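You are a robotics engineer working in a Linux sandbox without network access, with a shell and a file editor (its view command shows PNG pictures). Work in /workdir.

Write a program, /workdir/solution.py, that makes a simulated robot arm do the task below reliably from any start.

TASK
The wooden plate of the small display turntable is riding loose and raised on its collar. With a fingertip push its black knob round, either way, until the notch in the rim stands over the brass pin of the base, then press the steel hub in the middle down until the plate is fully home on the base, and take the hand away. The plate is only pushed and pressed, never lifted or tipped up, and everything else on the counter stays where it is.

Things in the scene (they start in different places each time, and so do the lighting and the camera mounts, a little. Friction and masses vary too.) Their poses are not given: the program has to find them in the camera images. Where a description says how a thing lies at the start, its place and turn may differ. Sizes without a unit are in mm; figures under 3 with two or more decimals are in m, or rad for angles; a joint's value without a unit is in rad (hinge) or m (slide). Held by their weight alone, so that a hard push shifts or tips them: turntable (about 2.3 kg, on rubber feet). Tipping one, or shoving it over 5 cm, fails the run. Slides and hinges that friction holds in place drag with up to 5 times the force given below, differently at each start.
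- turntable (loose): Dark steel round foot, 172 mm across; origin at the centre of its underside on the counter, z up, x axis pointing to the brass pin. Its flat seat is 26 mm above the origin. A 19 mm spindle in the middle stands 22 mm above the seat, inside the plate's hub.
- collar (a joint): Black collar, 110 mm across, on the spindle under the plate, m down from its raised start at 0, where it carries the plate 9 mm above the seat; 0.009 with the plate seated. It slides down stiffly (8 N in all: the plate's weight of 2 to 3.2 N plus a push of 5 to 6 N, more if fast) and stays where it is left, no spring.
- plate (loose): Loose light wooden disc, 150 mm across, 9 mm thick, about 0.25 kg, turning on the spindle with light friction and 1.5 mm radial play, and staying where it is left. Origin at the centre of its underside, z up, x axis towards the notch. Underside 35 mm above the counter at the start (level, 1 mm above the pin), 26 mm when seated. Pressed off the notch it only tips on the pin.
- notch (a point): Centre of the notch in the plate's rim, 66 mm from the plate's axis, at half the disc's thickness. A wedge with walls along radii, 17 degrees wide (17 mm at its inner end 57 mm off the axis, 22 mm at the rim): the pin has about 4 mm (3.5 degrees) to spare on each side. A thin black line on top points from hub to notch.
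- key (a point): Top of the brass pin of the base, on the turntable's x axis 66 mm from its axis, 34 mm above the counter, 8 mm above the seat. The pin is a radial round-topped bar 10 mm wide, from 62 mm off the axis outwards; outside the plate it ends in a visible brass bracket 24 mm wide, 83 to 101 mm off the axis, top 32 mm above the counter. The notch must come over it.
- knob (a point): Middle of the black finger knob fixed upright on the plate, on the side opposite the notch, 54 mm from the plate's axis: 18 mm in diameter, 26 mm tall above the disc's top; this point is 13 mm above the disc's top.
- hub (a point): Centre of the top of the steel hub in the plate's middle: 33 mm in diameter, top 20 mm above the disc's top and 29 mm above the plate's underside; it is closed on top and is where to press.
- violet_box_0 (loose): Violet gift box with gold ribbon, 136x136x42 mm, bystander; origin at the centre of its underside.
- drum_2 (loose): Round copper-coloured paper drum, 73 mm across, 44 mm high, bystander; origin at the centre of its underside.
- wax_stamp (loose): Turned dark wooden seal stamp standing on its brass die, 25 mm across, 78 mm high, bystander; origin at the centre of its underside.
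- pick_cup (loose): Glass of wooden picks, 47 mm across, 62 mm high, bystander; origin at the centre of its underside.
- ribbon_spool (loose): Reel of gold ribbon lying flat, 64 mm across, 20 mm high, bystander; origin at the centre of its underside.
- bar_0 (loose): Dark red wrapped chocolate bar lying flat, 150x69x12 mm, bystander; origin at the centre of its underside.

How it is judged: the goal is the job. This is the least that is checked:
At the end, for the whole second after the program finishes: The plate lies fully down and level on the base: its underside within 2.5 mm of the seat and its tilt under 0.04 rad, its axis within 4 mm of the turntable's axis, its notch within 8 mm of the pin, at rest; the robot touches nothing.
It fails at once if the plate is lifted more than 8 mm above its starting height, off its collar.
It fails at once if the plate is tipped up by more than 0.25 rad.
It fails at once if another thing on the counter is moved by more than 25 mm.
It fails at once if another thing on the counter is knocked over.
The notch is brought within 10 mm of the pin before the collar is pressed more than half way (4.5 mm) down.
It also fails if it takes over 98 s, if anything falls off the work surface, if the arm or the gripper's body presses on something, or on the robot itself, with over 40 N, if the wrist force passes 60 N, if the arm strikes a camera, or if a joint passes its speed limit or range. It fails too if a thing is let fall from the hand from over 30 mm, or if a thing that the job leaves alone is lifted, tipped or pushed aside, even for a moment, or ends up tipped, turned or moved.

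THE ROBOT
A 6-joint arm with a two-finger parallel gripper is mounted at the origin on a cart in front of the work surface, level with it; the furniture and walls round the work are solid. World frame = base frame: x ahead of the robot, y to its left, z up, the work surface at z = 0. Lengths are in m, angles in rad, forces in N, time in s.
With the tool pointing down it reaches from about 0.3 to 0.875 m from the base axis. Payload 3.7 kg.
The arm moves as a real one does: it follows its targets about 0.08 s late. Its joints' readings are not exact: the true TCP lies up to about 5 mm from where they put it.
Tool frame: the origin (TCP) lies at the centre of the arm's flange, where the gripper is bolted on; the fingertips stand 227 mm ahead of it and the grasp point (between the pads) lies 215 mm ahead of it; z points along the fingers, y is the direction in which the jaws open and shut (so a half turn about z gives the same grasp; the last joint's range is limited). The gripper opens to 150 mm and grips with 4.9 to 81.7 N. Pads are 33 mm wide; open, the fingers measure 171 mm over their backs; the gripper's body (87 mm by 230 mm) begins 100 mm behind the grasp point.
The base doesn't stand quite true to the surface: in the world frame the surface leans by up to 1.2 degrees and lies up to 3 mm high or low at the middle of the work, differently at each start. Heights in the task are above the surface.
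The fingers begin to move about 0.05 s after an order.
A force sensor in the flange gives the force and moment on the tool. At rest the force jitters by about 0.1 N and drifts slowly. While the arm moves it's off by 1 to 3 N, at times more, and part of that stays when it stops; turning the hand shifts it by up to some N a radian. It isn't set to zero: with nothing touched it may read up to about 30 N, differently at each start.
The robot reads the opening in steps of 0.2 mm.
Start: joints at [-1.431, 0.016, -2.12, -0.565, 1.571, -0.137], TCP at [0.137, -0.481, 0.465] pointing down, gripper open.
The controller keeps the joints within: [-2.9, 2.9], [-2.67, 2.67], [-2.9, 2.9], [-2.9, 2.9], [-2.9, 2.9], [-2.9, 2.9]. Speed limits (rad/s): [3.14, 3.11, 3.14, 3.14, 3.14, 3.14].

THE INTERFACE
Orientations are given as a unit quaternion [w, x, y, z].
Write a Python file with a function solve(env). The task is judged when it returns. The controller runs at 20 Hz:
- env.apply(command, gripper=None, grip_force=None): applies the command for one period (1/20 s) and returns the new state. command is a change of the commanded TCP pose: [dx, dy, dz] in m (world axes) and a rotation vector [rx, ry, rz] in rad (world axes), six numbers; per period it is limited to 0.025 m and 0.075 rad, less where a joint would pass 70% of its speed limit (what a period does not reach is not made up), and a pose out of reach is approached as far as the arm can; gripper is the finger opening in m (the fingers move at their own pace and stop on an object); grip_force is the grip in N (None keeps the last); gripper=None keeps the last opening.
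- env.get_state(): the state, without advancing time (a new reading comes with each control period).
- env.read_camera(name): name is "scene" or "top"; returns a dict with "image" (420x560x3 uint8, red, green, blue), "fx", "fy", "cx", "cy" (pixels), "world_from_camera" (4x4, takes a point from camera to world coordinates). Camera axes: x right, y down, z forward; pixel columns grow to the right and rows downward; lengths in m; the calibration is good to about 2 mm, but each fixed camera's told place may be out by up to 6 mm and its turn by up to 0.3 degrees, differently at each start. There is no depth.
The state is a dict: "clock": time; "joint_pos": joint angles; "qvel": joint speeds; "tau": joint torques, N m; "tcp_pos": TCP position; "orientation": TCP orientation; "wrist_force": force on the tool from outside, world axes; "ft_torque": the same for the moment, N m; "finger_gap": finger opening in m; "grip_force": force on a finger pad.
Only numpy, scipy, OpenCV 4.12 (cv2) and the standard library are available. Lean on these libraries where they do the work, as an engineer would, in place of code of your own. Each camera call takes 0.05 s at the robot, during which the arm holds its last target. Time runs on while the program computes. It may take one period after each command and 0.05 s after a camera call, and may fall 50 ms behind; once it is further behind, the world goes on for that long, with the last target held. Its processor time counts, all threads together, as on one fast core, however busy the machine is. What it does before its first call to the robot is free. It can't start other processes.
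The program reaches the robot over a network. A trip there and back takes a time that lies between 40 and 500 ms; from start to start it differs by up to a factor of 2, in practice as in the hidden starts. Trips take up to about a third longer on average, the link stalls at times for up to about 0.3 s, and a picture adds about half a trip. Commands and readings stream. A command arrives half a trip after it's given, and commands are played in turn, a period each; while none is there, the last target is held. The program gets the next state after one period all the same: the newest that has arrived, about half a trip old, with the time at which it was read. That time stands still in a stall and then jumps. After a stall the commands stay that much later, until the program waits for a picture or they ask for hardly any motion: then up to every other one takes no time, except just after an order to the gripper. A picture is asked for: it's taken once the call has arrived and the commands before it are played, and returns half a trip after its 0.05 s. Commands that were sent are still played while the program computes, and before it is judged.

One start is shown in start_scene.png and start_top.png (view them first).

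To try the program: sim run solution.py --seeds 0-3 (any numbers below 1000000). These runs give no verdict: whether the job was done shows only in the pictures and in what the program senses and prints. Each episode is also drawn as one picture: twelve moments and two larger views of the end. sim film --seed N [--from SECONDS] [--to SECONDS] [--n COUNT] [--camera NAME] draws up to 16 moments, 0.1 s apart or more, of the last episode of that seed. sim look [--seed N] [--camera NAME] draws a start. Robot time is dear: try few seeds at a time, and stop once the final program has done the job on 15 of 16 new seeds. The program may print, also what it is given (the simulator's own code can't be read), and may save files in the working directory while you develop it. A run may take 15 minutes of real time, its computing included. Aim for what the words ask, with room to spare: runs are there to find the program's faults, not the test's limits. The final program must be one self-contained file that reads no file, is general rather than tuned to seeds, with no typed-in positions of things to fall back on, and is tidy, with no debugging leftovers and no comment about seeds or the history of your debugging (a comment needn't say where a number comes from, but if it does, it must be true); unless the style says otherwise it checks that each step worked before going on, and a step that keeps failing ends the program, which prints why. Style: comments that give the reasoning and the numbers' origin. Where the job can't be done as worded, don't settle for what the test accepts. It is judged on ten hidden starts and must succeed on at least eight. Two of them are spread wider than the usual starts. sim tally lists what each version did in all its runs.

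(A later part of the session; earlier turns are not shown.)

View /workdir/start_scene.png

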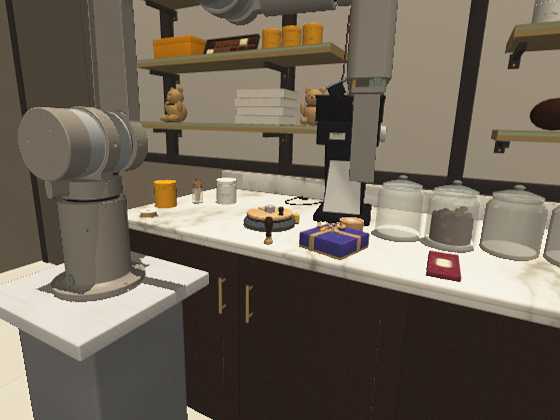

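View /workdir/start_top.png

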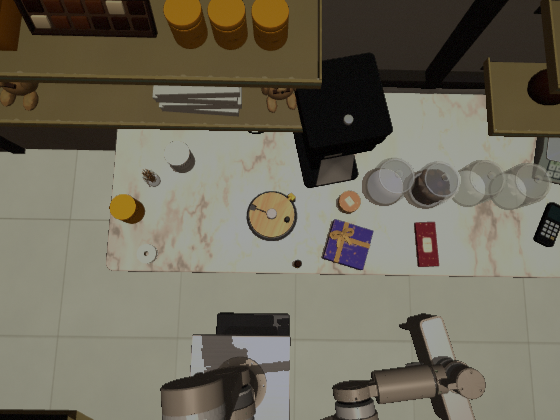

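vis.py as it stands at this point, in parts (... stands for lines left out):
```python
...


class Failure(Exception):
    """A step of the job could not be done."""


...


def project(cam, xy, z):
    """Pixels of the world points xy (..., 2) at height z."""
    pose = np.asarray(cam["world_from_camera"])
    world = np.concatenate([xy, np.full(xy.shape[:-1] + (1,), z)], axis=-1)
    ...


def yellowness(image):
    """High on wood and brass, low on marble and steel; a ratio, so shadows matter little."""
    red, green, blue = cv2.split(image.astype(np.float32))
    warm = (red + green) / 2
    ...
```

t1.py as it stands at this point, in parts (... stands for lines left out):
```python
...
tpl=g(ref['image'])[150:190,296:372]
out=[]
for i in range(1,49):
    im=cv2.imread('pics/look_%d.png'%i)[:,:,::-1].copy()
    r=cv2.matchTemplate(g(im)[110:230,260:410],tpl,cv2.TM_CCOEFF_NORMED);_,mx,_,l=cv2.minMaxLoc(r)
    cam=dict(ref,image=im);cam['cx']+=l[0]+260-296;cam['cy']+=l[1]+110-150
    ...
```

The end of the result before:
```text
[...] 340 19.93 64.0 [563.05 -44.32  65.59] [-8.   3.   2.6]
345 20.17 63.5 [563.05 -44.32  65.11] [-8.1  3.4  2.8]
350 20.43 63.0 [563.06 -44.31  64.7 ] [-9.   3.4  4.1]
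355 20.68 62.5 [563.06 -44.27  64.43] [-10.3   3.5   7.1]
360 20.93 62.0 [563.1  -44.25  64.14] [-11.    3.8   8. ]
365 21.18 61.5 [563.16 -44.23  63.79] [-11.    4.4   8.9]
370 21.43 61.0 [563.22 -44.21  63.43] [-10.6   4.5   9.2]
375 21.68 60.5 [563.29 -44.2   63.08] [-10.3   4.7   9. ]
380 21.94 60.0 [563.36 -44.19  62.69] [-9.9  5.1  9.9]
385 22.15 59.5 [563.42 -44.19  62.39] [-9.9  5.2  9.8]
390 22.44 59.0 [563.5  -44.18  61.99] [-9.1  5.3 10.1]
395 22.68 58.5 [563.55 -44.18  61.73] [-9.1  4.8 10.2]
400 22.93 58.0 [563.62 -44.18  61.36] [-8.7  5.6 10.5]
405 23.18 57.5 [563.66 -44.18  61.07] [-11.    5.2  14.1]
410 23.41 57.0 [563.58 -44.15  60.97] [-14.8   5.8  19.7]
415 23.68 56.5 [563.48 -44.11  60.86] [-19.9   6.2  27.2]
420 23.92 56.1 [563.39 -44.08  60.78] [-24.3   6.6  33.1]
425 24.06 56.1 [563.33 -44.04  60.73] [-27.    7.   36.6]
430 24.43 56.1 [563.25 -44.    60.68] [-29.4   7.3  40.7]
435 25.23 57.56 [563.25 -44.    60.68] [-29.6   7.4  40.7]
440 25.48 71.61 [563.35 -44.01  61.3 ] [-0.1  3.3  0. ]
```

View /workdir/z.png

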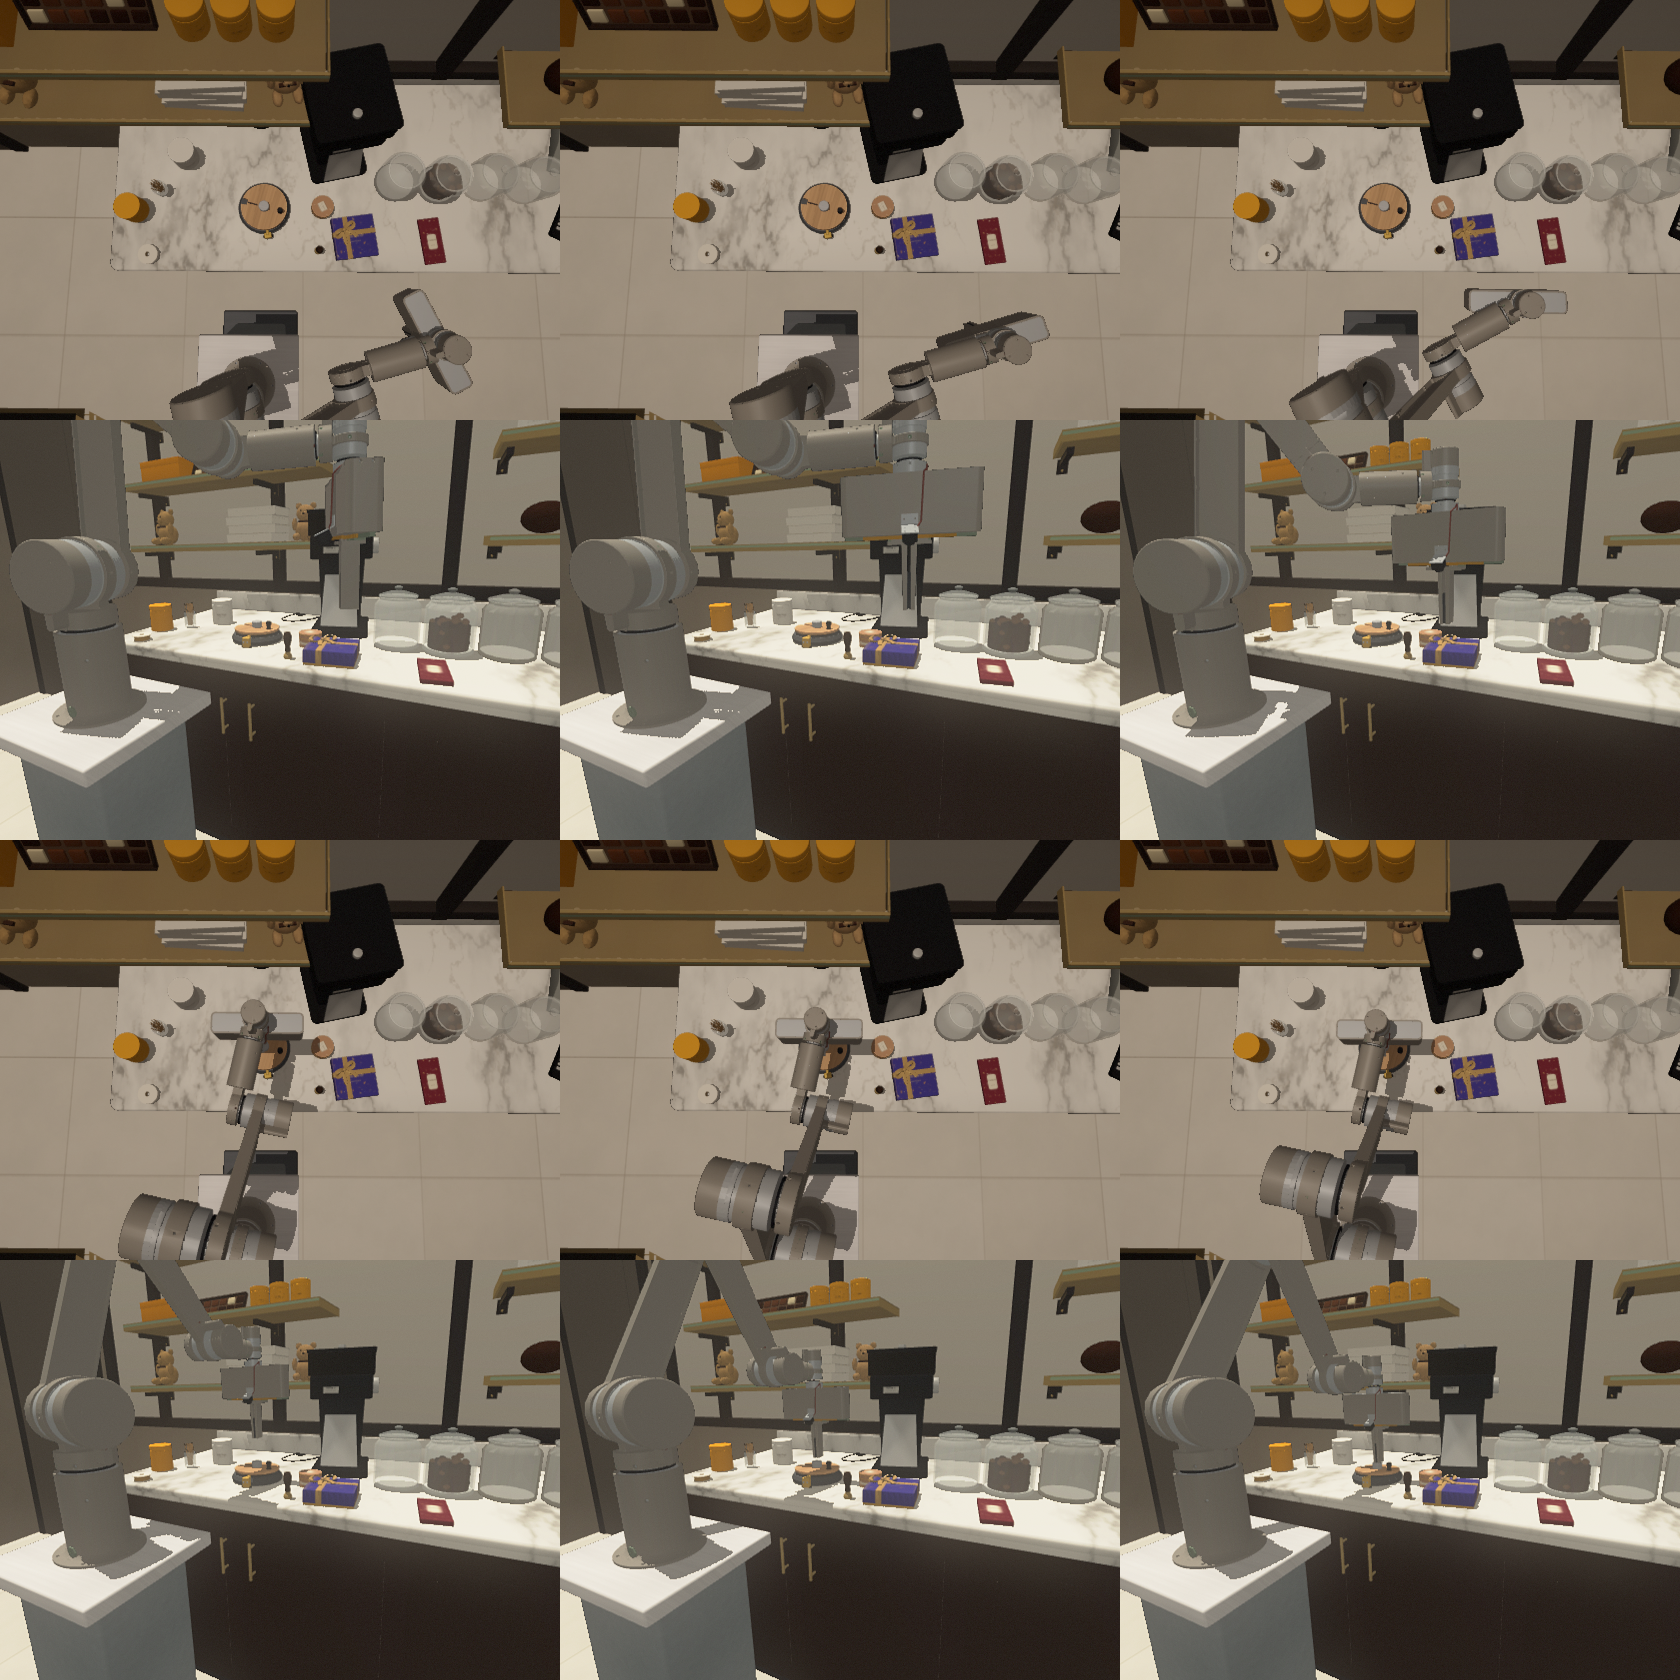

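```bash
cd /workdir; cat > solution.py <<'E'
"""Turn the turntable's plate until its notch is over the pin, then press it home.

The arm hides the turntable from the top camera while it works, so looking and pushing alternate:
look, push the knob along its circle with the closed fingers, park, look again. Camera and arm
disagree by several mm, more than the pin has to spare, so the first push stops short on purpose and
each look teaches how far off the fingertip was. The press is made by feel.
"""
import itertools
from collections import namedtuple

import cv2
import numpy as np
from scipy.ndimage import uniform_filter1d
from scipy.spatial.transform import Rotation

# ---- Turntable, from the task description (m; heights are above the counter) ----
SEAT_Z, COLLAR_TRAVEL = 0.026, 0.009
PLATE_R, PLATE_THICK = 0.075, 0.009
PLATE_TOP_Z = SEAT_Z + COLLAR_TRAVEL + PLATE_THICK      # while raised
NOTCH_INNER_R, NOTCH_HALF = 0.057, np.radians(8.5)
BRACKET_INNER_R, BRACKET_OUTER_R, BRACKET_WIDTH, BRACKET_Z = 0.083, 0.101, 0.024, 0.032
PIN_INNER_R, PIN_WIDTH = 0.062, 0.010
KNOB_ORBIT, KNOB_R, KNOB_H = 0.054, 0.009, 0.026
HUB_R, HUB_H = 0.0165, 0.020
PIN_SPARE = np.radians(3.5)

# ---- Robot, from the task description unless noted ----
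PERIOD = 0.05
TIP_AHEAD = 0.227
FINGER_THICK = 0.0105           # (171 mm over the backs - 150 mm opening) / 2
PAD_HALF_WIDTH = 0.0165
SHOULDER_OFFSET = 0.068         # the tool lies this far beside the arm's plane (from the start pose)
WRIST_LIMIT = 2.7               # the last joint ends at 2.9; wrist_angle() is only approximate
# Outline of the hand in the tool frame: the edges of the 87 x 230 mm body, which reaches from the
# flange to 115 mm ahead of it, and the wrist above it (under 45 mm in radius in the pictures).
HAND_OUTLINE = np.array(
    [[x, y, z] for x in (-0.044, 0.044) for y in np.linspace(-0.115, 0.115, 9) for z in (0, 0.04, 0.08, 0.115)]
    + [[x, y, -0.1] for x in (-0.045, 0.045) for y in (-0.045, 0.045)])

# ---- Fixed furniture that the hand must keep off, triangulated with the two cameras ----
SHELF_FRONT_X, SHELF_UNDER_Z = 0.74, 0.27
MACHINE_CORNER = np.array([0.645, -0.19])       # the coffee machine's corner nearest the work
MACHINE_TURN = np.radians(12)
CLEARANCE = 0.025

# ---- Plan ----
PARK = np.array([0.28, -0.38, 0.37])    # TCP out of the top camera's way, off the counter
CORRIDOR_X = 0.40                       # the hand travels sideways here, far from the furniture
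HOVER = 0.070                           # rise from the work that clears the tallest bystander (78 mm)
PUSH_HEIGHT = 0.011                     # fingertip over the plate: height errors reach about 10 mm
ALIGNED = np.radians(1.2)               # a third of what the pin has to spare
LAST_PUSH_TIME = 62.0                   # leaves time for this push and the slowest press within 98 s
LAST_PRESS_TIME = 76.0


class Failure(Exception):
    """A step of the job could not be done."""


def wrap(angle):
    return (angle + np.pi) % (2 * np.pi) - np.pi


def unit(angle):
    return np.stack([np.cos(angle), np.sin(angle)], axis=-1)


def ease(t):
    t = np.clip(t, 0, 1)
    return t * t * (3 - 2 * t)


# ======================================== Seeing ========================================

class View(namedtuple("View", "centre notch pin")):
    """The plate's axis, and the directions from it to the notch and to the pin."""

    @property
    def turn_left(self):
        return wrap(self.pin - self.notch)

    @property
    def knob(self):
        return self.centre - KNOB_ORBIT * unit(self.notch)


def project(cam, xy, z):
    """Pixels of the world points xy (..., 2) at height z."""
    pose = np.asarray(cam["world_from_camera"])
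    world = np.concatenate([xy, np.full(xy.shape[:-1] + (1,), z)], axis=-1)
    p = (world - pose[:3, 3]) @ pose[:3, :3]
    return p[..., :2] / p[..., 2:] * [cam["fx"], cam["fy"]] + [cam["cx"], cam["cy"]]


def sample(cam, image, xy, z):
    uv = project(cam, xy, z).astype(np.float32)
    return cv2.remap(image, uv[..., 0], uv[..., 1], cv2.INTER_LINEAR, borderMode=cv2.BORDER_REPLICATE)


def yellowness(image):
    """High on wood and brass, low on marble and steel; a ratio, so shadows matter little."""
    red, green, blue = cv2.split(image.astype(np.float32))
    warm = (red + green) / 2
    return (warm - blue) / (warm + blue + 40)      # the 40 keeps noise on black things small


def find_centre(cam):
    """Rough axis of the plate: a wooden ring with a grey middle and a grey surround."""
    step = 0.003
    xs, ys = np.arange(0.2, 0.95, step), np.arange(-0.7, 0.7, step)     # the counter within reach
    grid = np.stack(np.meshgrid(xs, ys, indexing="ij"), axis=-1)
    yellow = sample(cam, yellowness(cam["image"]), grid, PLATE_TOP_Z)
    r = np.hypot(*np.mgrid[-35:36, -35:36]) * step

    def ring(inner, outer):
        mask = ((r >= inner) & (r < outer)).astype(np.float32)
        return cv2.filter2D(yellow, -1, mask / mask.sum())

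    wood = np.minimum(ring(0.024, 0.050), ring(0.055, 0.073))
    score = wood - np.maximum(ring(0, 0.012), ring(0.079, 0.100))
    return grid[np.unravel_index(score.argmax(), score.shape)]


def rough_view(cam):
    """The turntable to about 3 mm and 3 degrees, as a start for the fit."""
    centre = find_centre(cam)
    angles = np.radians(np.arange(360.0))
    grey = cam["image"].astype(np.float32).mean(axis=2)

    def band(image, inner, outer, z, degrees):
        points = centre + np.linspace(inner, outer, 6)[:, None, None] * unit(angles)
        return uniform_filter1d(sample(cam, image, points, z).mean(axis=0), degrees, mode="wrap")

    # The bracket spans 15 degrees. A neighbour's rim can be as yellow, but is not as narrow.
    brass = band(yellowness(cam["image"]), 0.085, 0.098, BRACKET_Z, 13)
    brass -= np.maximum(np.roll(brass, 16), np.roll(brass, -16))
    # The notch lies along the black line and opposite the black knob.
    knob = band(grey, 0.048, 0.060, PLATE_TOP_Z + KNOB_H / 2, 13)
    line = band(grey, 0.026, 0.052, PLATE_TOP_Z, 3)
    return View(centre, angles[(np.roll(knob, 180) + line).argmin()], angles[brass.argmax()])


class Drawing:
    """Fits a drawing of the turntable to the picture, for a pixel is over 3 mm wide.

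    The parts are drawn back to front, finer than the pixels, which gives the share of each pixel
    that each part covers; their shades then follow by linear least squares, whatever the light.
    Only colourfulness is compared: marble, steel and the shadows on them have next to none, so
    they do not pull on the fit. A pose is (axis x, axis y, notch angle, pin angle, slide), the last
    being how far the radial play has moved the bracket outwards as seen from the plate's axis.
    """
    FINE = 7
    GREY, BRASS, BRASS_FLANK, BRASS_END, PIN, WOOD, WOOD_EDGE, LINE, HUB, KNOB = PARTS = range(10)
    CIRCLE = unit(np.linspace(0, 2 * np.pi, 48, endpoint=False))
    STEPS = np.array([0.0008, 0.0008, 0.012, 0.009, 0.0008])     # about a quarter of a pixel each

    def __init__(self, cam, centre, drop):
        self.cam, self.top = cam, PLATE_TOP_Z - drop
        outline = project(cam, centre + 0.118 * self.CIRCLE, SEAT_Z)
        self.corner = u, v = np.floor(outline.min(axis=0)).astype(int)
        width, height = np.ceil(outline.max(axis=0)).astype(int) - self.corner
        patch = cam["image"][v:v + height, u:u + width].astype(float)
        self.shape = (height, width)
        if min(u, v) < 0 or patch.shape[:2] != self.shape:
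            raise Failure("the turntable is not inside the top picture")
        counter = np.median(sample(cam, cam["image"], centre + 0.11 * self.CIRCLE[None], 0.0)[0], axis=0)
        self.chroma = ((patch / counter) @ [0.5, 0.5, -1]).ravel()
        rows, cols = np.mgrid[:height * self.FINE, :width * self.FINE] // self.FINE
        self.bins = (rows * width + cols) * len(self.PARTS)

    def cover(self, pose):
        """Share of each pixel (rows) that each part (columns) covers."""
        canvas = np.zeros(self.bins.shape, np.uint8)
        centre, (notch, pin, slide) = pose[:2], pose[2:]

        def fine(xy, z):
            uv = (project(self.cam, xy, z) - self.corner + 0.5) * self.FINE - 0.5
            return np.round(uv * 16).astype(np.int32)

        def face(xy, z, part):
            cv2.fillPoly(canvas, [fine(xy, z)], part, shift=4)

        def prism(xy, low, high, part):
            cv2.fillConvexPoly(canvas, cv2.convexHull(np.vstack([fine(xy, low), fine(xy, high)])), part, shift=4)

        def bar(angle, inner, outer, width):
            corners = np.array([[inner, -width / 2], [outer, -width / 2], [outer, width / 2], [inner, width / 2]])
            return centre + corners @ unit(np.array([angle, angle + np.pi / 2]))

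        bracket = bar(pin, BRACKET_INNER_R + slide, BRACKET_OUTER_R + slide, BRACKET_WIDTH)
        eye = np.asarray(self.cam["world_from_camera"])[:2, 3]
        for a, b, part in ((0, 1, self.BRASS_FLANK), (1, 2, self.BRASS_END), (2, 3, self.BRASS_FLANK)):
            if (eye - bracket[a]) @ (bracket[[a, b]].mean(axis=0) - bracket.mean(axis=0)) > 0:
                prism(bracket[[a, b]], 0.0, BRACKET_Z, part)
        face(bar(pin, PIN_INNER_R + slide, BRACKET_INNER_R + slide, PIN_WIDTH), BRACKET_Z, self.PIN)
        face(bracket, BRACKET_Z, self.BRASS)
        rim = unit(notch + np.linspace(NOTCH_HALF, 2 * np.pi - NOTCH_HALF, 64))
        disc = centre + np.vstack([PLATE_R * rim, NOTCH_INNER_R * rim[[-1, 0]]])
        for depth in (1, 2 / 3, 1 / 3):
            face(disc, self.top - depth * PLATE_THICK, self.WOOD_EDGE)
        face(disc, self.top, self.WOOD)
        face(bar(notch, 0.022, 0.055, 0.003), self.top, self.LINE)       # its size as in the pictures
        prism(centre + HUB_R * self.CIRCLE, self.top, self.top + HUB_H, self.HUB)
        prism(centre - KNOB_ORBIT * unit(notch) + KNOB_R * self.CIRCLE, self.top, self.top + KNOB_H, self.KNOB)
        counts = np.bincount((self.bins + canvas).ravel(), minlength=self.chroma.size * len(self.PARTS))
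        return counts.reshape(-1, len(self.PARTS)) / self.FINE ** 2

    def fit(self, start):
        """Gauss-Newton from a rough view, with outliers weighted down. None if it does not match."""
        pose = np.r_[start.centre, start.notch, start.pin, 0.0]
        drawn = (self.cover(pose)[:, self.GREY] < 1).reshape(self.shape).astype(np.uint8)
        near = cv2.dilate(drawn, np.ones((5, 5), np.uint8)).ravel() > 0
        root_weight = near.astype(float)
        for _ in range(8):
            cover = self.cover(pose)
            # The small ridge keeps the shades of barely visible parts near grey.
            weighted = cover.T * root_weight ** 2
            shades = np.linalg.solve(weighted @ cover + 0.05 * np.eye(len(self.PARTS)), weighted @ self.chroma)
            error = self.chroma - cover @ shades
            wood = max(shades[self.WOOD], 1e-3)
            root_weight = near / np.hypot(1, error / (0.3 * wood))
            slopes = np.column_stack([(self.cover(pose + d) - self.cover(pose - d)) @ shades / 2
                                      for d in np.diag(self.STEPS)])
            change = np.linalg.lstsq(slopes * root_weight[:, None], error * root_weight, rcond=None)[0]
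            pose += self.STEPS * np.clip(change, -4, 4)
        self.dbg = (error, shades, near, pose, change)
        matches = (np.sqrt(np.mean(error[near] ** 2)) < 0.35 * wood and shades[self.BRASS] > 0.4 * wood
                   and max(shades[self.KNOB], shades[self.HUB]) < 0.5 * wood)
        return View(pose[:2], pose[2], pose[3]) if matches else None


def look(env, drop=0.0):
    """The turntable as the top camera sees it, its plate being `drop` below the raised start."""
    for _ in range(3):
        cam = env.read_camera("top")
        start = rough_view(cam)
        view = Drawing(cam, start.centre, drop).fit(start)
        if view is not None:
            return view
    raise Failure("the turntable was not recognised in the top picture")


# ======================================== Moving ========================================
# A hand pose is (TCP x, y, z, yaw, lean x, lean y). Yaw is not wrapped, so that it tells where the
# last joint stands; lean is the way the hand's top leans, as long as the angle in rad.

def attitude(pose):
    yaw, lean_x, lean_y = pose[3:]
    return Rotation.from_rotvec([-lean_y, lean_x, 0]) * Rotation.from_euler("xz", [np.pi, yaw])


def hand_pose(tip, yaw, lean=(0.0, 0.0)):
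    return backed_off(np.r_[tip, yaw, lean], TIP_AHEAD)


def backed_off(pose, distance):
    """The pose drawn back along the fingers."""
    return np.r_[pose[:3] - attitude(pose).apply([0, 0, distance]), pose[3:]]


def wrist_angle(pose):
    """The last joint's angle: with the tool down, yaw is the first joint's angle minus the last's."""
    x, y = pose[:2]
    return np.arctan2(y, x) - np.arcsin(SHOULDER_OFFSET / np.hypot(x, y)) - pose[3]


def clearance(pose):
    """Least distance between the hand and the furniture, at this pose and hovering above it."""
    outline = attitude(pose).apply(HAND_OUTLINE)
    points = np.vstack([outline + pose[:3], outline + backed_off(pose, HOVER)[:3]])
    shelf = np.maximum(SHELF_FRONT_X - points[:, 0], SHELF_UNDER_Z - points[:, 2])
    machine_faces = unit(MACHINE_TURN + np.array([np.pi, np.pi / 2]))       # front and left
    machine = ((points[:, :2] - MACHINE_CORNER) @ machine_faces.T).max(axis=1)
    return min(shelf.min(), machine.min())


class Arm:
    """Streams poses to the controller, which takes only changes, and keeps the newest state."""

    def __init__(self, env):
        self.env = env
        self.state = env.get_state()
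        self.pose = np.r_[self.state["tcp_pos"], self.state["joint_pos"][0] - self.state["joint_pos"][5], 0, 0]
        self.position, self.rotation = self.measured()
        self.zero = np.array(self.state["wrist_force"])
        self.state = env.apply(np.zeros(6), gripper=0.0, grip_force=40.0)

    @property
    def force(self):
        """Force on the hand since it last settled in the air."""
        return self.state["wrist_force"] - self.zero

    def measured(self):
        return np.array(self.state["tcp_pos"]), Rotation.from_quat(self.state["orientation"], scalar_first=True)

    def step(self, pose):
        rotation = attitude(pose)
        self.state = self.env.apply(np.r_[pose[:3] - self.position, (rotation * self.rotation.inv()).as_rotvec()])
        self.pose, self.position, self.rotation = pose.copy(), pose[:3].copy(), rotation

    def follow(self, path, seconds, force_limit=np.inf):
        """Follows path(t) for t from 0 to 1. Stops and returns False if the force passes the limit."""
        for t in np.linspace(0, 1, int(np.ceil(seconds / PERIOD)) + 1)[1:]:
            self.step(path(t))
            if np.linalg.norm(self.force) > force_limit:
                return False
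        return True

    def line(self, goal, seconds, force_limit=np.inf):
        start = self.pose
        return self.follow(lambda t: start + (goal - start) * ease(t), seconds, force_limit)

    def settle(self):
        """Waits until the readings show the arm at its target, and zeroes the force there."""
        for _ in range(3):
            for _ in range(int(2.0 / PERIOD)):      # twice the slowest trip with a stall
                self.step(self.pose)
                position, rotation = self.measured()
                if (np.linalg.norm(position - self.position) < 0.0015
                        and (rotation * self.rotation.inv()).magnitude() < 0.005
                        and np.abs(self.state["qvel"]).max() < 0.015):
                    self.zero = np.array(self.state["wrist_force"])
                    return
            # The controller drops what a period cannot reach: count anew from where the arm is.
            self.position, self.rotation = position, rotation
        raise Failure("the arm does not reach its target")

    def travel(self, goal, outwards):
        """Between the parking place and a pose over the work, which it meets or leaves along x.

        The hand does all its turning in the two thirds of the way that are far from the furniture.
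        """
        park, work = (self.pose, goal) if outwards else (goal, self.pose)
        corner = np.array([CORRIDOR_X, work[1], work[2]])

        def path(t):
            t = t if outwards else 1 - t
            s = ease(t)
            position = (1 - s) ** 2 * park[:3] + 2 * s * (1 - s) * corner + s ** 2 * work[:3]
            return np.r_[position, park[3:] + (work[3:] - park[3:]) * ease(1.5 * t)]

        # Timed to stay under the controller's 0.5 m/s, 1.5 rad/s and 2.2 rad/s in a joint.
        poses = np.array([path(t) for t in np.linspace(0, 1, 21)])
        rates = np.diff(poses, axis=0) * 20
        wrist_rates = np.diff([wrist_angle(p) for p in poses]) * 20
        self.follow(path, max(np.linalg.norm(rates[:, :3], axis=1).max() / 0.42,
                              np.linalg.norm(rates[:, 3:], axis=1).max() / 1.35,
                              np.abs(wrist_rates).max() / 1.8))

    def approach(self, pose):
        self.travel(backed_off(pose, HOVER), outwards=True)
        self.settle()

    def withdraw(self):
        """Draws the fingers straight back from the work and parks, keeping the yaw if the wrist can."""
        self.line(backed_off(self.pose, HOVER), 0.7)
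        park = np.r_[PARK, self.pose[3], 0, 0]
        wrist = wrist_angle(park)
        park[3] += wrist - np.clip(wrist, -WRIST_LIMIT, WRIST_LIMIT)
        self.travel(park, outwards=False)


# ======================================== Turning ========================================

class Aim:
    """Kalman filter for how much further than planned a push carries the knob.

    Its state is the fingertip's offset in x and y from where the camera would put it (camera and
    arm errors together, about 5 mm each way) and a part that is the same for any push (the plate's
    play and the finger's shape, about 1.5 mm).
    """
    NOISE = 0.0005      # one push and one look

    def __init__(self):
        self.mean = np.zeros(3)
        self.cov = np.diag([0.005, 0.005, 0.0015]) ** 2

    def predict(self, direction):
        """Expected excess of a push in this direction, and its standard deviation."""
        h = np.r_[direction, 1]
        return h @ self.mean, np.sqrt(h @ self.cov @ h + self.NOISE ** 2)

    def learn(self, direction, excess):
        """Takes in by how much the knob passed the place that predict() had been allowed for."""
        h = np.r_[direction, 1]
        gain = self.cov @ h / self.predict(direction)[1] ** 2
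        self.mean += gain * excess
        self.cov -= np.outer(gain, h @ self.cov)


class Stroke:
    """One push along the knob's circle with the flat back of a closed finger.

    Angles are those of the knob about the plate's axis. The finger's back faces along the circle,
    but for `skew`; that and `lean` serve to keep the hand's body off the furniture.
    """

    def __init__(self, view, aim, sweep, height, skew, lean, half_turns):
        self.sense = np.sign(sweep)
        self.centre = view.centre - aim.mean[:2]
        self.slack = aim.mean[2]
        self.lean, self.skew, self.half_turns = lean, skew, half_turns
        # A leaning fingertip dips a corner; half of that is made up, sharing the loss of room
        # between the plate below and the top of the knob.
        self.z = PLATE_TOP_Z + height + PAD_HALF_WIDTH * np.sin(np.linalg.norm(lean)) / 2
        knob = wrap(view.notch + np.pi)
        gap = 0.005 + 3 * aim.predict(self.direction(knob))[1]      # come down well behind the knob
        self.first, self.last = knob - self.sense * gap / KNOB_ORBIT, knob + sweep
        self.knob_goal = view.centre + KNOB_ORBIT * unit(self.last)

    def direction(self, angle):
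        return self.sense * unit(angle + np.pi / 2)

    def pose(self, angle):
        facing = self.direction(angle + self.skew)
        # Leaning over the knob, the finger meets its top edge first.
        overhang = max(0.0, facing @ self.lean) * (PLATE_TOP_Z + KNOB_H - self.z)
        tip = (self.centre + KNOB_ORBIT * unit(angle) - self.slack * self.direction(angle)
               - (KNOB_R + FINGER_THICK + overhang) * facing)
        return hand_pose(np.r_[tip, self.z], angle + self.skew + np.pi * self.half_turns, self.lean)

    def poses(self):
        count = 2 + int(abs(self.last - self.first) / 0.25)
        return [self.pose(angle) for angle in np.linspace(self.first, self.last, count)]


def plan_stroke(arm, view, aim, sweep, height):
    """The most upright stroke that clears the furniture; half of it if the wrist cannot do it all."""
    leans = [np.zeros(2)] + [np.radians(size) * unit(np.radians(way))       # away from the furniture
                             for size in (7, 14, 21) for way in (180, 150, 120)]
    styles = sorted(itertools.product(np.radians([0, -12, 12, -24, 24]), leans),
                    key=lambda style: abs(style[0]) + 1.5 * np.linalg.norm(style[1]))
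    for needed, part in itertools.product((CLEARANCE, CLEARANCE / 3), (sweep, sweep / 2)):
        for skew, lean in styles:
            poses = Stroke(view, aim, part, height, skew, lean, 0).poses()
            wrist = np.array([wrist_angle(p) for p in poses])
            allowed = [n for n in range(-2, 3) if np.abs(wrist - np.pi * n).max() < WRIST_LIMIT]
            if allowed and all(clearance(p) > needed for p in poses):
                nearest = min(allowed, key=lambda n: abs(poses[0][3] + np.pi * n - arm.pose[3]))
                return Stroke(view, aim, part, height, skew, lean, nearest)
    raise Failure("no way to push the knob keeps the hand off the furniture")


def push(arm, stroke):
    """Makes the stroke and parks. Returns False if the finger met more than the light plate."""
    blocked = 7.0       # N; the plate takes about 1 N, and moving puts the sensor off by up to 3 N more
    start, span = stroke.pose(stroke.first), stroke.last - stroke.first
    arm.approach(start)
    # Quick to just above the knob's top, then slower.
    free = arm.line(backed_off(start, 0.025), 0.5) and arm.line(start, 0.9, blocked)
    if free:
        # Easing out keeps the plate from coasting on. Turning the hand shifts the sensor, too.
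        free = arm.follow(lambda t: stroke.pose(stroke.first + span * ease(t)),
                          1.0 + abs(span) / 0.7, blocked + 5 * abs(span))
        # Let the arm catch up, then part from the knob, so that rising does not lift it.
        arm.line(arm.pose, 0.4)
        arm.line(arm.pose - np.r_[0.004 * stroke.direction(stroke.last), np.zeros(4)] * free, 0.3)
    arm.withdraw()
    return free


def align(env, arm, view, aim, drop):
    """Pushes and looks until the notch is over the pin; returns the last view."""
    height = PUSH_HEIGHT - drop
    while abs(view.turn_left) > ALIGNED:
        if arm.state["clock"] > LAST_PUSH_TIME:
            if abs(view.turn_left) < 2 * ALIGNED:       # the notch still clears the pin
                break
            raise Failure(f"the notch is still {np.degrees(view.turn_left):.1f} degrees off and time is up")
        # Stop short by what the aim is unsure of: coming back from the other side takes longer.
        sense = np.sign(view.turn_left)
        doubt = aim.predict(sense * unit(view.pin - np.pi / 2))[1] / KNOB_ORBIT
        short = np.clip(2 * doubt - 2 * ALIGNED, 0, abs(view.turn_left) / 2)
        stroke = plan_stroke(arm, view, aim, view.turn_left - sense * short, height)
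        free = push(arm, stroke)
        before, view = view, look(env, drop)
        direction = stroke.direction(stroke.last)
        excess = (view.knob - stroke.knob_goal) @ direction
        moved = abs(wrap(view.notch - before.notch)) > ALIGNED / 2
        if not free:
            height += 0.004     # most likely the fingertip was on the plate
        elif np.linalg.norm(view.knob - stroke.knob_goal) > 0.02:
            height -= 0.004     # more than any aiming error: the finger passed over the knob
        else:
            # A knob that was not reached shows only that the push fell short by at least this much.
            aim.learn(direction, excess if moved else min(excess, 0) - aim.NOISE)
        print(f"{arm.state['clock']:.1f} s: pushed{'' if free else ' (blocked)'}, "
              f"notch {np.degrees(view.turn_left):+.1f} degrees from the pin")
        if abs(height - PUSH_HEIGHT + drop) > 0.009:
            raise Failure("the fingertip keeps missing the knob or catching on something")
    return view


# ======================================== Pressing ========================================

def plan_press(arm, tip):
    """An upright hand over the hub, turned no more than it takes to clear the furniture."""
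    poses = [hand_pose(tip, arm.pose[3] + np.radians(turn)) for turn in sorted(range(-180, 181, 10), key=abs)]
    poses = [p for p in poses if abs(wrist_angle(p)) < WRIST_LIMIT]
    best = max(poses, key=lambda p: min(clearance(p), CLEARANCE))
    if clearance(best) < CLEARANCE / 3:
        raise Failure("no way to press the hub keeps the hand off the furniture")
    return best


def press(arm, view, aim, raised_z):
    """Presses the hub down to a hard stop and parks.

    Returns the TCP's height at which the raised hub was first felt (`raised_z`, if that is known
    from an earlier press) and how far below that the hub stopped.
    """
    # The arm gives about 12 N/mm (measured) and news of the force can be 0.9 s old, so the speed is
    # kept to what cannot carry the force past the cap in that time, even at 18 N/mm.
    cap, speed_per_newton = 54.0, 1 / (18e3 * 0.9)
    above = 0.013       # more than the height errors add up to
    start = plan_press(arm, np.r_[view.centre - aim.mean[:2], PLATE_TOP_Z + HUB_H + above])
    arm.approach(start)
    arm.line(start, 1.0)
    arm.settle()

    drag, travel, clock = [], 0.0, arm.state["clock"]
    while arm.pose[2] > start[2] - 2 * above - COLLAR_TRAVEL - 0.005:
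        force, z = arm.force, arm.state["tcp_pos"][2]
        if raised_z is None and force[2] > 2.5:      # half the least that moves the collar
            raised_z = z
        if raised_z is not None:
            travel = raised_z - z
        if force[2] > 2.5 and 0.002 < travel < COLLAR_TRAVEL - 0.002:
            drag.append(force[2])
        # The collar slides at a steady force (at most 40 N); a clear rise above it is a hard stop.
        margin = 7.0 if travel > COLLAR_TRAVEL - 0.0015 else 15.0
        if np.linalg.norm(force) > 46 or (len(drag) > 10 and force[2] > np.median(drag) + margin):
            break
        pose = arm.pose.copy()
        if arm.state["clock"] > clock:      # no news, no move
            clock = arm.state["clock"]
            pose[2] -= (cap - np.linalg.norm(force)) * speed_per_newton * PERIOD
            if force[2] > 2.5:
                # The loaded arm bends and would drag the hub sideways: give way to that.
                pose[:2] += force[:2] * 2 * speed_per_newton * PERIOD
        arm.step(pose)
    arm.line(arm.pose + [0, 0, 0.006, 0, 0, 0], 0.5)
    arm.withdraw()
    if raised_z is None:
        raise Failure("the fingertip did not find the hub")
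    return raised_z, travel


def seat_plate(env):
    arm, aim = Arm(env), Aim()
    view = look(env)
    print(f"notch {np.degrees(view.turn_left):+.1f} degrees from the pin")
    raised_z, drop = None, 0.0
    for _ in range(2):
        view = align(env, arm, view, aim, drop)
        if arm.state["clock"] > LAST_PRESS_TIME:
            break
        raised_z, drop = press(arm, view, aim, raised_z)
        view = look(env, drop)
        print(f"{arm.state['clock']:.1f} s: hub pressed {drop * 1000:.1f} mm down, "
              f"notch {np.degrees(view.turn_left):+.1f} degrees from the pin")
        # A plate that is caught on the pin stops after about 5 of the 9 mm.
        if abs(drop - COLLAR_TRAVEL) < 0.0015 and abs(view.turn_left) < PIN_SPARE + ALIGNED:
            return
    raise Failure("the plate is not home on the base")


def solve(env):
    try:
        seat_plate(env)
        print("done: the plate is home and the hand is parked")
    except Failure as failure:
        print(f"stopped: {failure}")
E
cat > t2.py <<'E'
import pickle,glob,time
from solution import *
P=[pickle.load(open(f,'rb')) for f in sorted(glob.glob('d/p_*'))]
tiles=[]
def tile(m):
    er=m.dbg[0];w=m.dbg[1][5]
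    return np.vstack([cv2.resize(np.clip(x,0,255).astype(np.uint8).reshape(m.shape),(400,400),interpolation=0) for x in(m.chroma/w*130+30,128+er/w*200)])
def go(cam):
    t=time.process_time();r=rough_view(cam);m=Drawing(cam,r.centre,0);v=m.fit(r);e,sh,near,pose,ch=m.dbg
    print(v is not None,pose[:2].round(4),np.degrees([pose[2],pose[3],pose[2]-r.notch,pose[3]-r.pin]).round(2),round(pose[4]*1e3,1),round(np.sqrt(np.mean(e[near]**2))/sh[5],2),(sh/sh[5]).round(1),abs(ch).max().round(2),round(time.process_time()-t,2));return m
np.set_printoptions(suppress=True,linewidth=200)
for p in P:
  tiles.append(tile(go(p['top'])))
ref=P[2]['top'];g=lambda i:cv2.cvtColor(i,cv2.COLOR_RGB2GRAY)
tpl=g(ref['image'])[150:190,296:372]
for i in range(1,49):
    im=cv2.imread('pics/look_%d.png'%i)[:,:,::-1].copy()
    r=cv2.matchTemplate(g(im)[110:230,260:410],tpl,cv2.TM_CCOEFF_NORMED);_,mx,_,l=cv2.minMaxLoc(r)
    cam=dict(ref,image=im);cam['cx']+=l[0]+260-296;cam['cy']+=l[1]+110-150
    m=go(cam)
    if i in(2,3,4,8): tiles.append(tile(m))
cv2.imwrite('z.png',np.vstack([np.hstack(tiles[:4]),np.hstack(tiles[4:])]))
E
OMP_NUM_THREADS=1 python3 t2.py
```

View /workdir/z.png

```text
True [ 0.5494 -0.0799] [110.15  29.68  -0.85  -1.32] -0.9 0.07 [-0.   1.4 -0.2  0.   1.4  1.   0.4  0.1 -0.1  0.1] 0.02 0.11
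True [0.5393 0.0924] [265.21 214.8   -0.79  -1.2 ] 0.6 0.08 [ 0.   1.5 -0.1  0.2  1.1  1.   0.4  0.2 -0.   0.1] 0.07 0.11
True [ 0.5631 -0.0446] [ 74.64 187.83  -0.36   0.83] 0.4 0.07 [-0.   1.7 -1.   0.4  1.4  1.   0.5  0.1 -0.1  0.1] 0.03 0.11
True [0.5175 0.0231] [312.83 159.69  -0.17  -0.31] -0.4 0.07 [-0.   1.3  0.3  0.   1.1  1.  -0.1  0.  -0.1  0.1] 0.12 0.11
True [ 0.5577 -0.0314] [298.11 212.62  -0.89  -0.38] 0.9 0.06 [ 0.1  1.5 -0.7  0.4  1.3  1.   0.6  0.2  0.2  0.2] 0.06 0.11
True [0.5114 0.0005] [332.19 283.84   1.19   1.84] -2.3 0.12 [ 0.1  1.4  0.2  0.   1.4  1.  -0.4  0.2  0.3  0.2] 0.06 0.11
True [0.6224 0.102 ] [ 84.01 314.09   0.01   1.09] -1.5 0.1 [ 0.   1.4  0.2  0.   1.2  1.  -0.2  0.1  0.2  0.2] 0.06 0.11
True [0.6271 0.0799] [176.7 262.3  -1.3   2.3] 1.7 0.08 [0.  1.4 0.3 0.3 1.1 1.  1.1 0.  0.2 0.1] 0.18 0.1
True [0.5697 0.0729] [247.1  104.22  -1.9   -1.78] -0.3 0.09 [0.1 1.5 0.5 0.  1.4 1.  0.1 0.3 0.1 0.2] 0.13 0.1
True [ 0.4786 -0.0657] [39.33 98.43 -0.67 -1.57] -2.4 0.1 [ 0.   1.4  0.2  0.   1.3  1.  -1.1  0.2  0.3  0.1] 0.14 0.11
True [0.5992 0.0596] [156.15 236.81   1.15  -0.19] -0.5 0.11 [-0.   1.5  0.1  0.1  1.5  1.  -0.4 -0.  -0.2  0.2] 0.14 0.11
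True [0.5004 0.1388] [264.61 192.22  -0.39  -0.78] 0.3 0.08 [-0.   1.4  0.3  0.3  0.9  1.   0.6  0.2 -0.1  0.1] 0.03 0.1
True [0.6229 0.0229] [285.67 157.12  -0.33  -0.88] -1.2 0.12 [ 0.   1.4  0.3  0.2  1.5  1.  -0.3  0.2  0.1  0.2] 0.12 0.1
True [ 0.5735 -0.061 ] [104.42 297.14  -0.58   0.14] -0.1 0.06 [-0.   1.4  0.3  0.   1.2  1.   0.2  0.1 -0.   0.1] 0.09 0.1
True [ 0.4815 -0.0685] [ 12.16 130.14  -0.84   1.14] 0.2 0.07 [-0.   1.6  0.5  0.   1.3  1.   1.   0.  -0.2  0. ] 0.09 0.1
True [0.5093 0.0878] [333.76 199.09   0.76  -0.91] 0.4 0.08 [0.1 1.4 0.  0.4 1.3 1.  0.2 0.1 0.2 0.2] 0.21 0.1
True [ 0.5081 -0.0826] [229.32 305.92  -0.68   1.92] -2.4 0.11 [ 0.   1.3  0.2  0.   1.4  1.  -1.   0.1  0.3  0.1] 0.15 0.1
True [ 0.5872 -0.0264] [166.37 313.96   1.37  -0.04] 0.1 0.06 [0.1 1.3 0.3 0.  1.1 1.  0.5 0.  0.1 0.1] 0.11 0.1
True [0.5709 0.116 ] [ 54.88 212.33   0.88  -0.67] -0.7 0.15 [-0.1  1.7 -0.1  0.1  1.6  1.  -0.7 -0.  -0.2  0.1] 0.11 0.1
True [0.6046 0.0899] [ 35.96 205.06  -1.04   1.06] -1.5 0.13 [-0.   1.5 -0.2  0.2  1.4  1.  -0.3  0.1  0.   0.2] 0.15 0.11
True [0.551  0.0457] [344.26 245.63   1.26  -0.37] 0.9 0.1 [-0.   1.6  0.2 -0.   1.5  1.   0.3  0.  -0.2  0.1] 0.12 0.11
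True [0.597  0.0034] [280.37 212.82  -1.63  -1.18] -0.6 0.11 [ 0.   1.4 -1.1 -0.2  1.4  1.  -0.3  0.2  0.1  0.1] 0.11 0.1
True [0.5383 0.0217] [332.22  53.98   0.22   1.98] -1.9 0.1 [ 0.1  1.5  0.1  0.   1.5  1.  -0.5  0.2  0.1  0.2] 0.11 0.1
True [0.5631 0.1213] [319.07 220.96   0.07  -0.04] -0.1 0.1 [-0.1  1.4  0.2  0.2  0.9  1.  -0.1  0.1 -0.2  0.1] 0.03 0.1
True [ 0.4645 -0.0495] [61.57  2.32 -0.43 -1.68] -0.7 0.07 [ 0.1  1.2 -0.7  0.   0.9  1.  -0.3  0.2  0.   0.2] 0.07 0.1
True [ 0.5193 -0.1508] [215.27 312.5    1.27   0.5 ] -2.6 0.12 [ 0.   1.5  0.2  0.   1.1  1.  -0.6  0.2 -0.1  0.2] 0.11 0.11
True [ 0.5617 -0.019 ] [159.71  76.32  -0.29  -0.68] -2.4 0.1 [ 0.   1.3  0.3  0.   1.3  1.  -0.5  0.1  0.   0.1] 0.24 0.1
True [ 0.6189 -0.0146] [ 27.84 295.92  -0.16  -0.08] -1.8 0.12 [ 0.   1.5  0.3  0.   1.4  1.  -0.7  0.1  0.   0.1] 0.13 0.1
True [0.5958 0.0177] [146.14 195.45   1.14   0.45] 0.2 0.07 [ 0.   1.4 -0.4  0.2  1.2  1.   0.2 -0.   0.   0.1] 0.06 0.1
True [ 0.4794 -0.0712] [ 61.76 276.22  -0.24   0.22] -1.2 0.08 [-0.   1.5  0.1  0.   1.3  1.  -1.1  0.  -0.1  0.1] 0.12 0.1
True [0.5976 0.1208] [98.15 31.78 -0.85 -1.22] -2.9 0.12 [ 0.   1.3 -0.4  0.   0.5  1.  -0.1  0.  -0.1  0.1] 0.12 0.1
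True [ 0.6085 -0.0665] [ 75.22 349.55   1.22  -0.45] -1.5 0.1 [ 0.1  1.3  0.   0.   1.3  1.  -0.5  0.1  0.1  0.2] 0.04 0.1
True [ 0.491  -0.0011] [167.25 296.91   0.25   0.91] -0.8 0.08 [ 0.   1.5  0.2  0.   1.4  1.  -0.6  0.1  0.2  0.1] 0.08 0.1
True [0.6059 0.1112] [105.02 273.17   2.02   1.17] -1.0 0.1 [ 0.   1.5  0.3  0.1  1.5  1.  -0.3  0.2  0.1  0.1] 0.21 0.11
True [0.4753 0.2045] [352.07  55.36   1.07   1.36] -1.4 0.09 [ 0.   1.5 -0.2  0.   1.3  1.   0.1  0.   0.1  0.2] 0.08 0.1
True [ 0.603  -0.0413] [ 96.75 158.46   1.75   0.46] 0.3 0.09 [ 0.   1.3  0.1 -0.1  1.2  1.  -0.   0.2  0.1  0.1] 0.13 0.1
True [0.6084 0.0277] [255.71 325.92  -1.29   0.92] -1.6 0.09 [ 0.1  1.3  0.3  0.   1.3  1.  -0.2  0.1  0.2  0.2] 0.06 0.1
True [0.6212 0.0767] [123.55  71.65   0.55  -0.35] -0.8 0.08 [ 0.1  1.3  0.1  0.   1.1  1.  -0.1  0.1  0.2  0.2] 0.12 0.1
True [0.5319 0.0879] [226.5   47.86  -0.5   -0.14] -1.4 0.07 [ 0.1  1.4  0.   0.   1.1  1.  -0.1  0.1  0.2  0.1] 0.04 0.1
True [0.6084 0.036 ] [215.28 347.99  -1.72   2.99] -2.2 0.1 [ 0.1  1.4  0.3  0.   1.3  1.  -0.2  0.2  0.2  0.1] 0.12 0.11
True [0.5094 0.1284] [335.27 201.97  -0.73  -0.03] 0.1 0.07 [0.1 1.4 0.2 0.3 1.3 1.  0.  0.  0.1 0.1] 0.06 0.11
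True [0.5286 0.0456] [325.72 116.16   0.72  -0.84] -0.4 0.1 [ 0.   1.5  0.3  0.   1.3  1.  -0.  -0.1 -0.1  0.1] 0.07 0.1
True [ 0.5572 -0.0331] [331.67  68.89   1.67  -0.11] -0.6 0.08 [ 0.1  1.2  0.2  0.   1.1  1.  -0.4  0.2  0.2  0.1] 0.02 0.1
True [ 0.5422 -0.0969] [232.96 121.95  -1.04  -1.05] -1.4 0.08 [ 0.1  1.4  0.4  0.   1.4  1.  -0.2  0.2  0.3  0.2] 0.1 0.1
True [ 0.5073 -0.0998] [300.53 167.65   0.53  -1.35] -1.1 0.09 [ 0.   1.4 -0.3  0.   1.   1.  -0.5  0.2  0.1  0.1] 0.11 0.1
True [ 0.5344 -0.0304] [319.35 111.6    1.35  -0.4 ] -0.8 0.1 [-0.   1.4  0.4  0.   1.3  1.  -0.5  0.1 -0.1  0.1] 0.04 0.11
True [ 0.508  -0.1202] [304.13  44.82   2.13  -0.18] -0.9 0.07 [0.1 1.4 0.1 0.  1.3 1.  0.  0.2 0.2 0.2] 0.13 0.1
True [ 0.5968 -0.0124] [144.98 220.88   1.98   0.88] 1.0 0.06 [-0.   1.4  0.3  0.2  1.4  1.   0.5  0.   0.1  0.1] 0.04 0.1
True [ 0.5019 -0.0523] [258.6   70.71   0.6   -1.29] -2.2 0.11 [ 0.   1.3  0.2  0.   1.3  1.  -1.   0.2  0.2  0.1] 0.1 0.1
True [0.5599 0.039 ] [ 6.79 42.76 -1.21 -0.24] -1.8 0.08 [ 0.   1.4 -0.9  0.   0.8  1.  -0.4 -0.   0.1  0.1] 0.24 0.1
True [0.5876 0.0414] [  3.96 167.5   -0.04  -0.5 ] -0.7 0.1 [-0.   1.4  0.2 -0.2  1.4  1.  -0.4  0.1 -0.   0.1] 0.03 0.1
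True [ 0.5138 -0.0861] [147.99 260.16   0.99   2.16] -0.4 0.06 [0.1 1.3 0.4 0.  1.2 1.  0.2 0.2 0.3 0.1] 0.09 0.1
```

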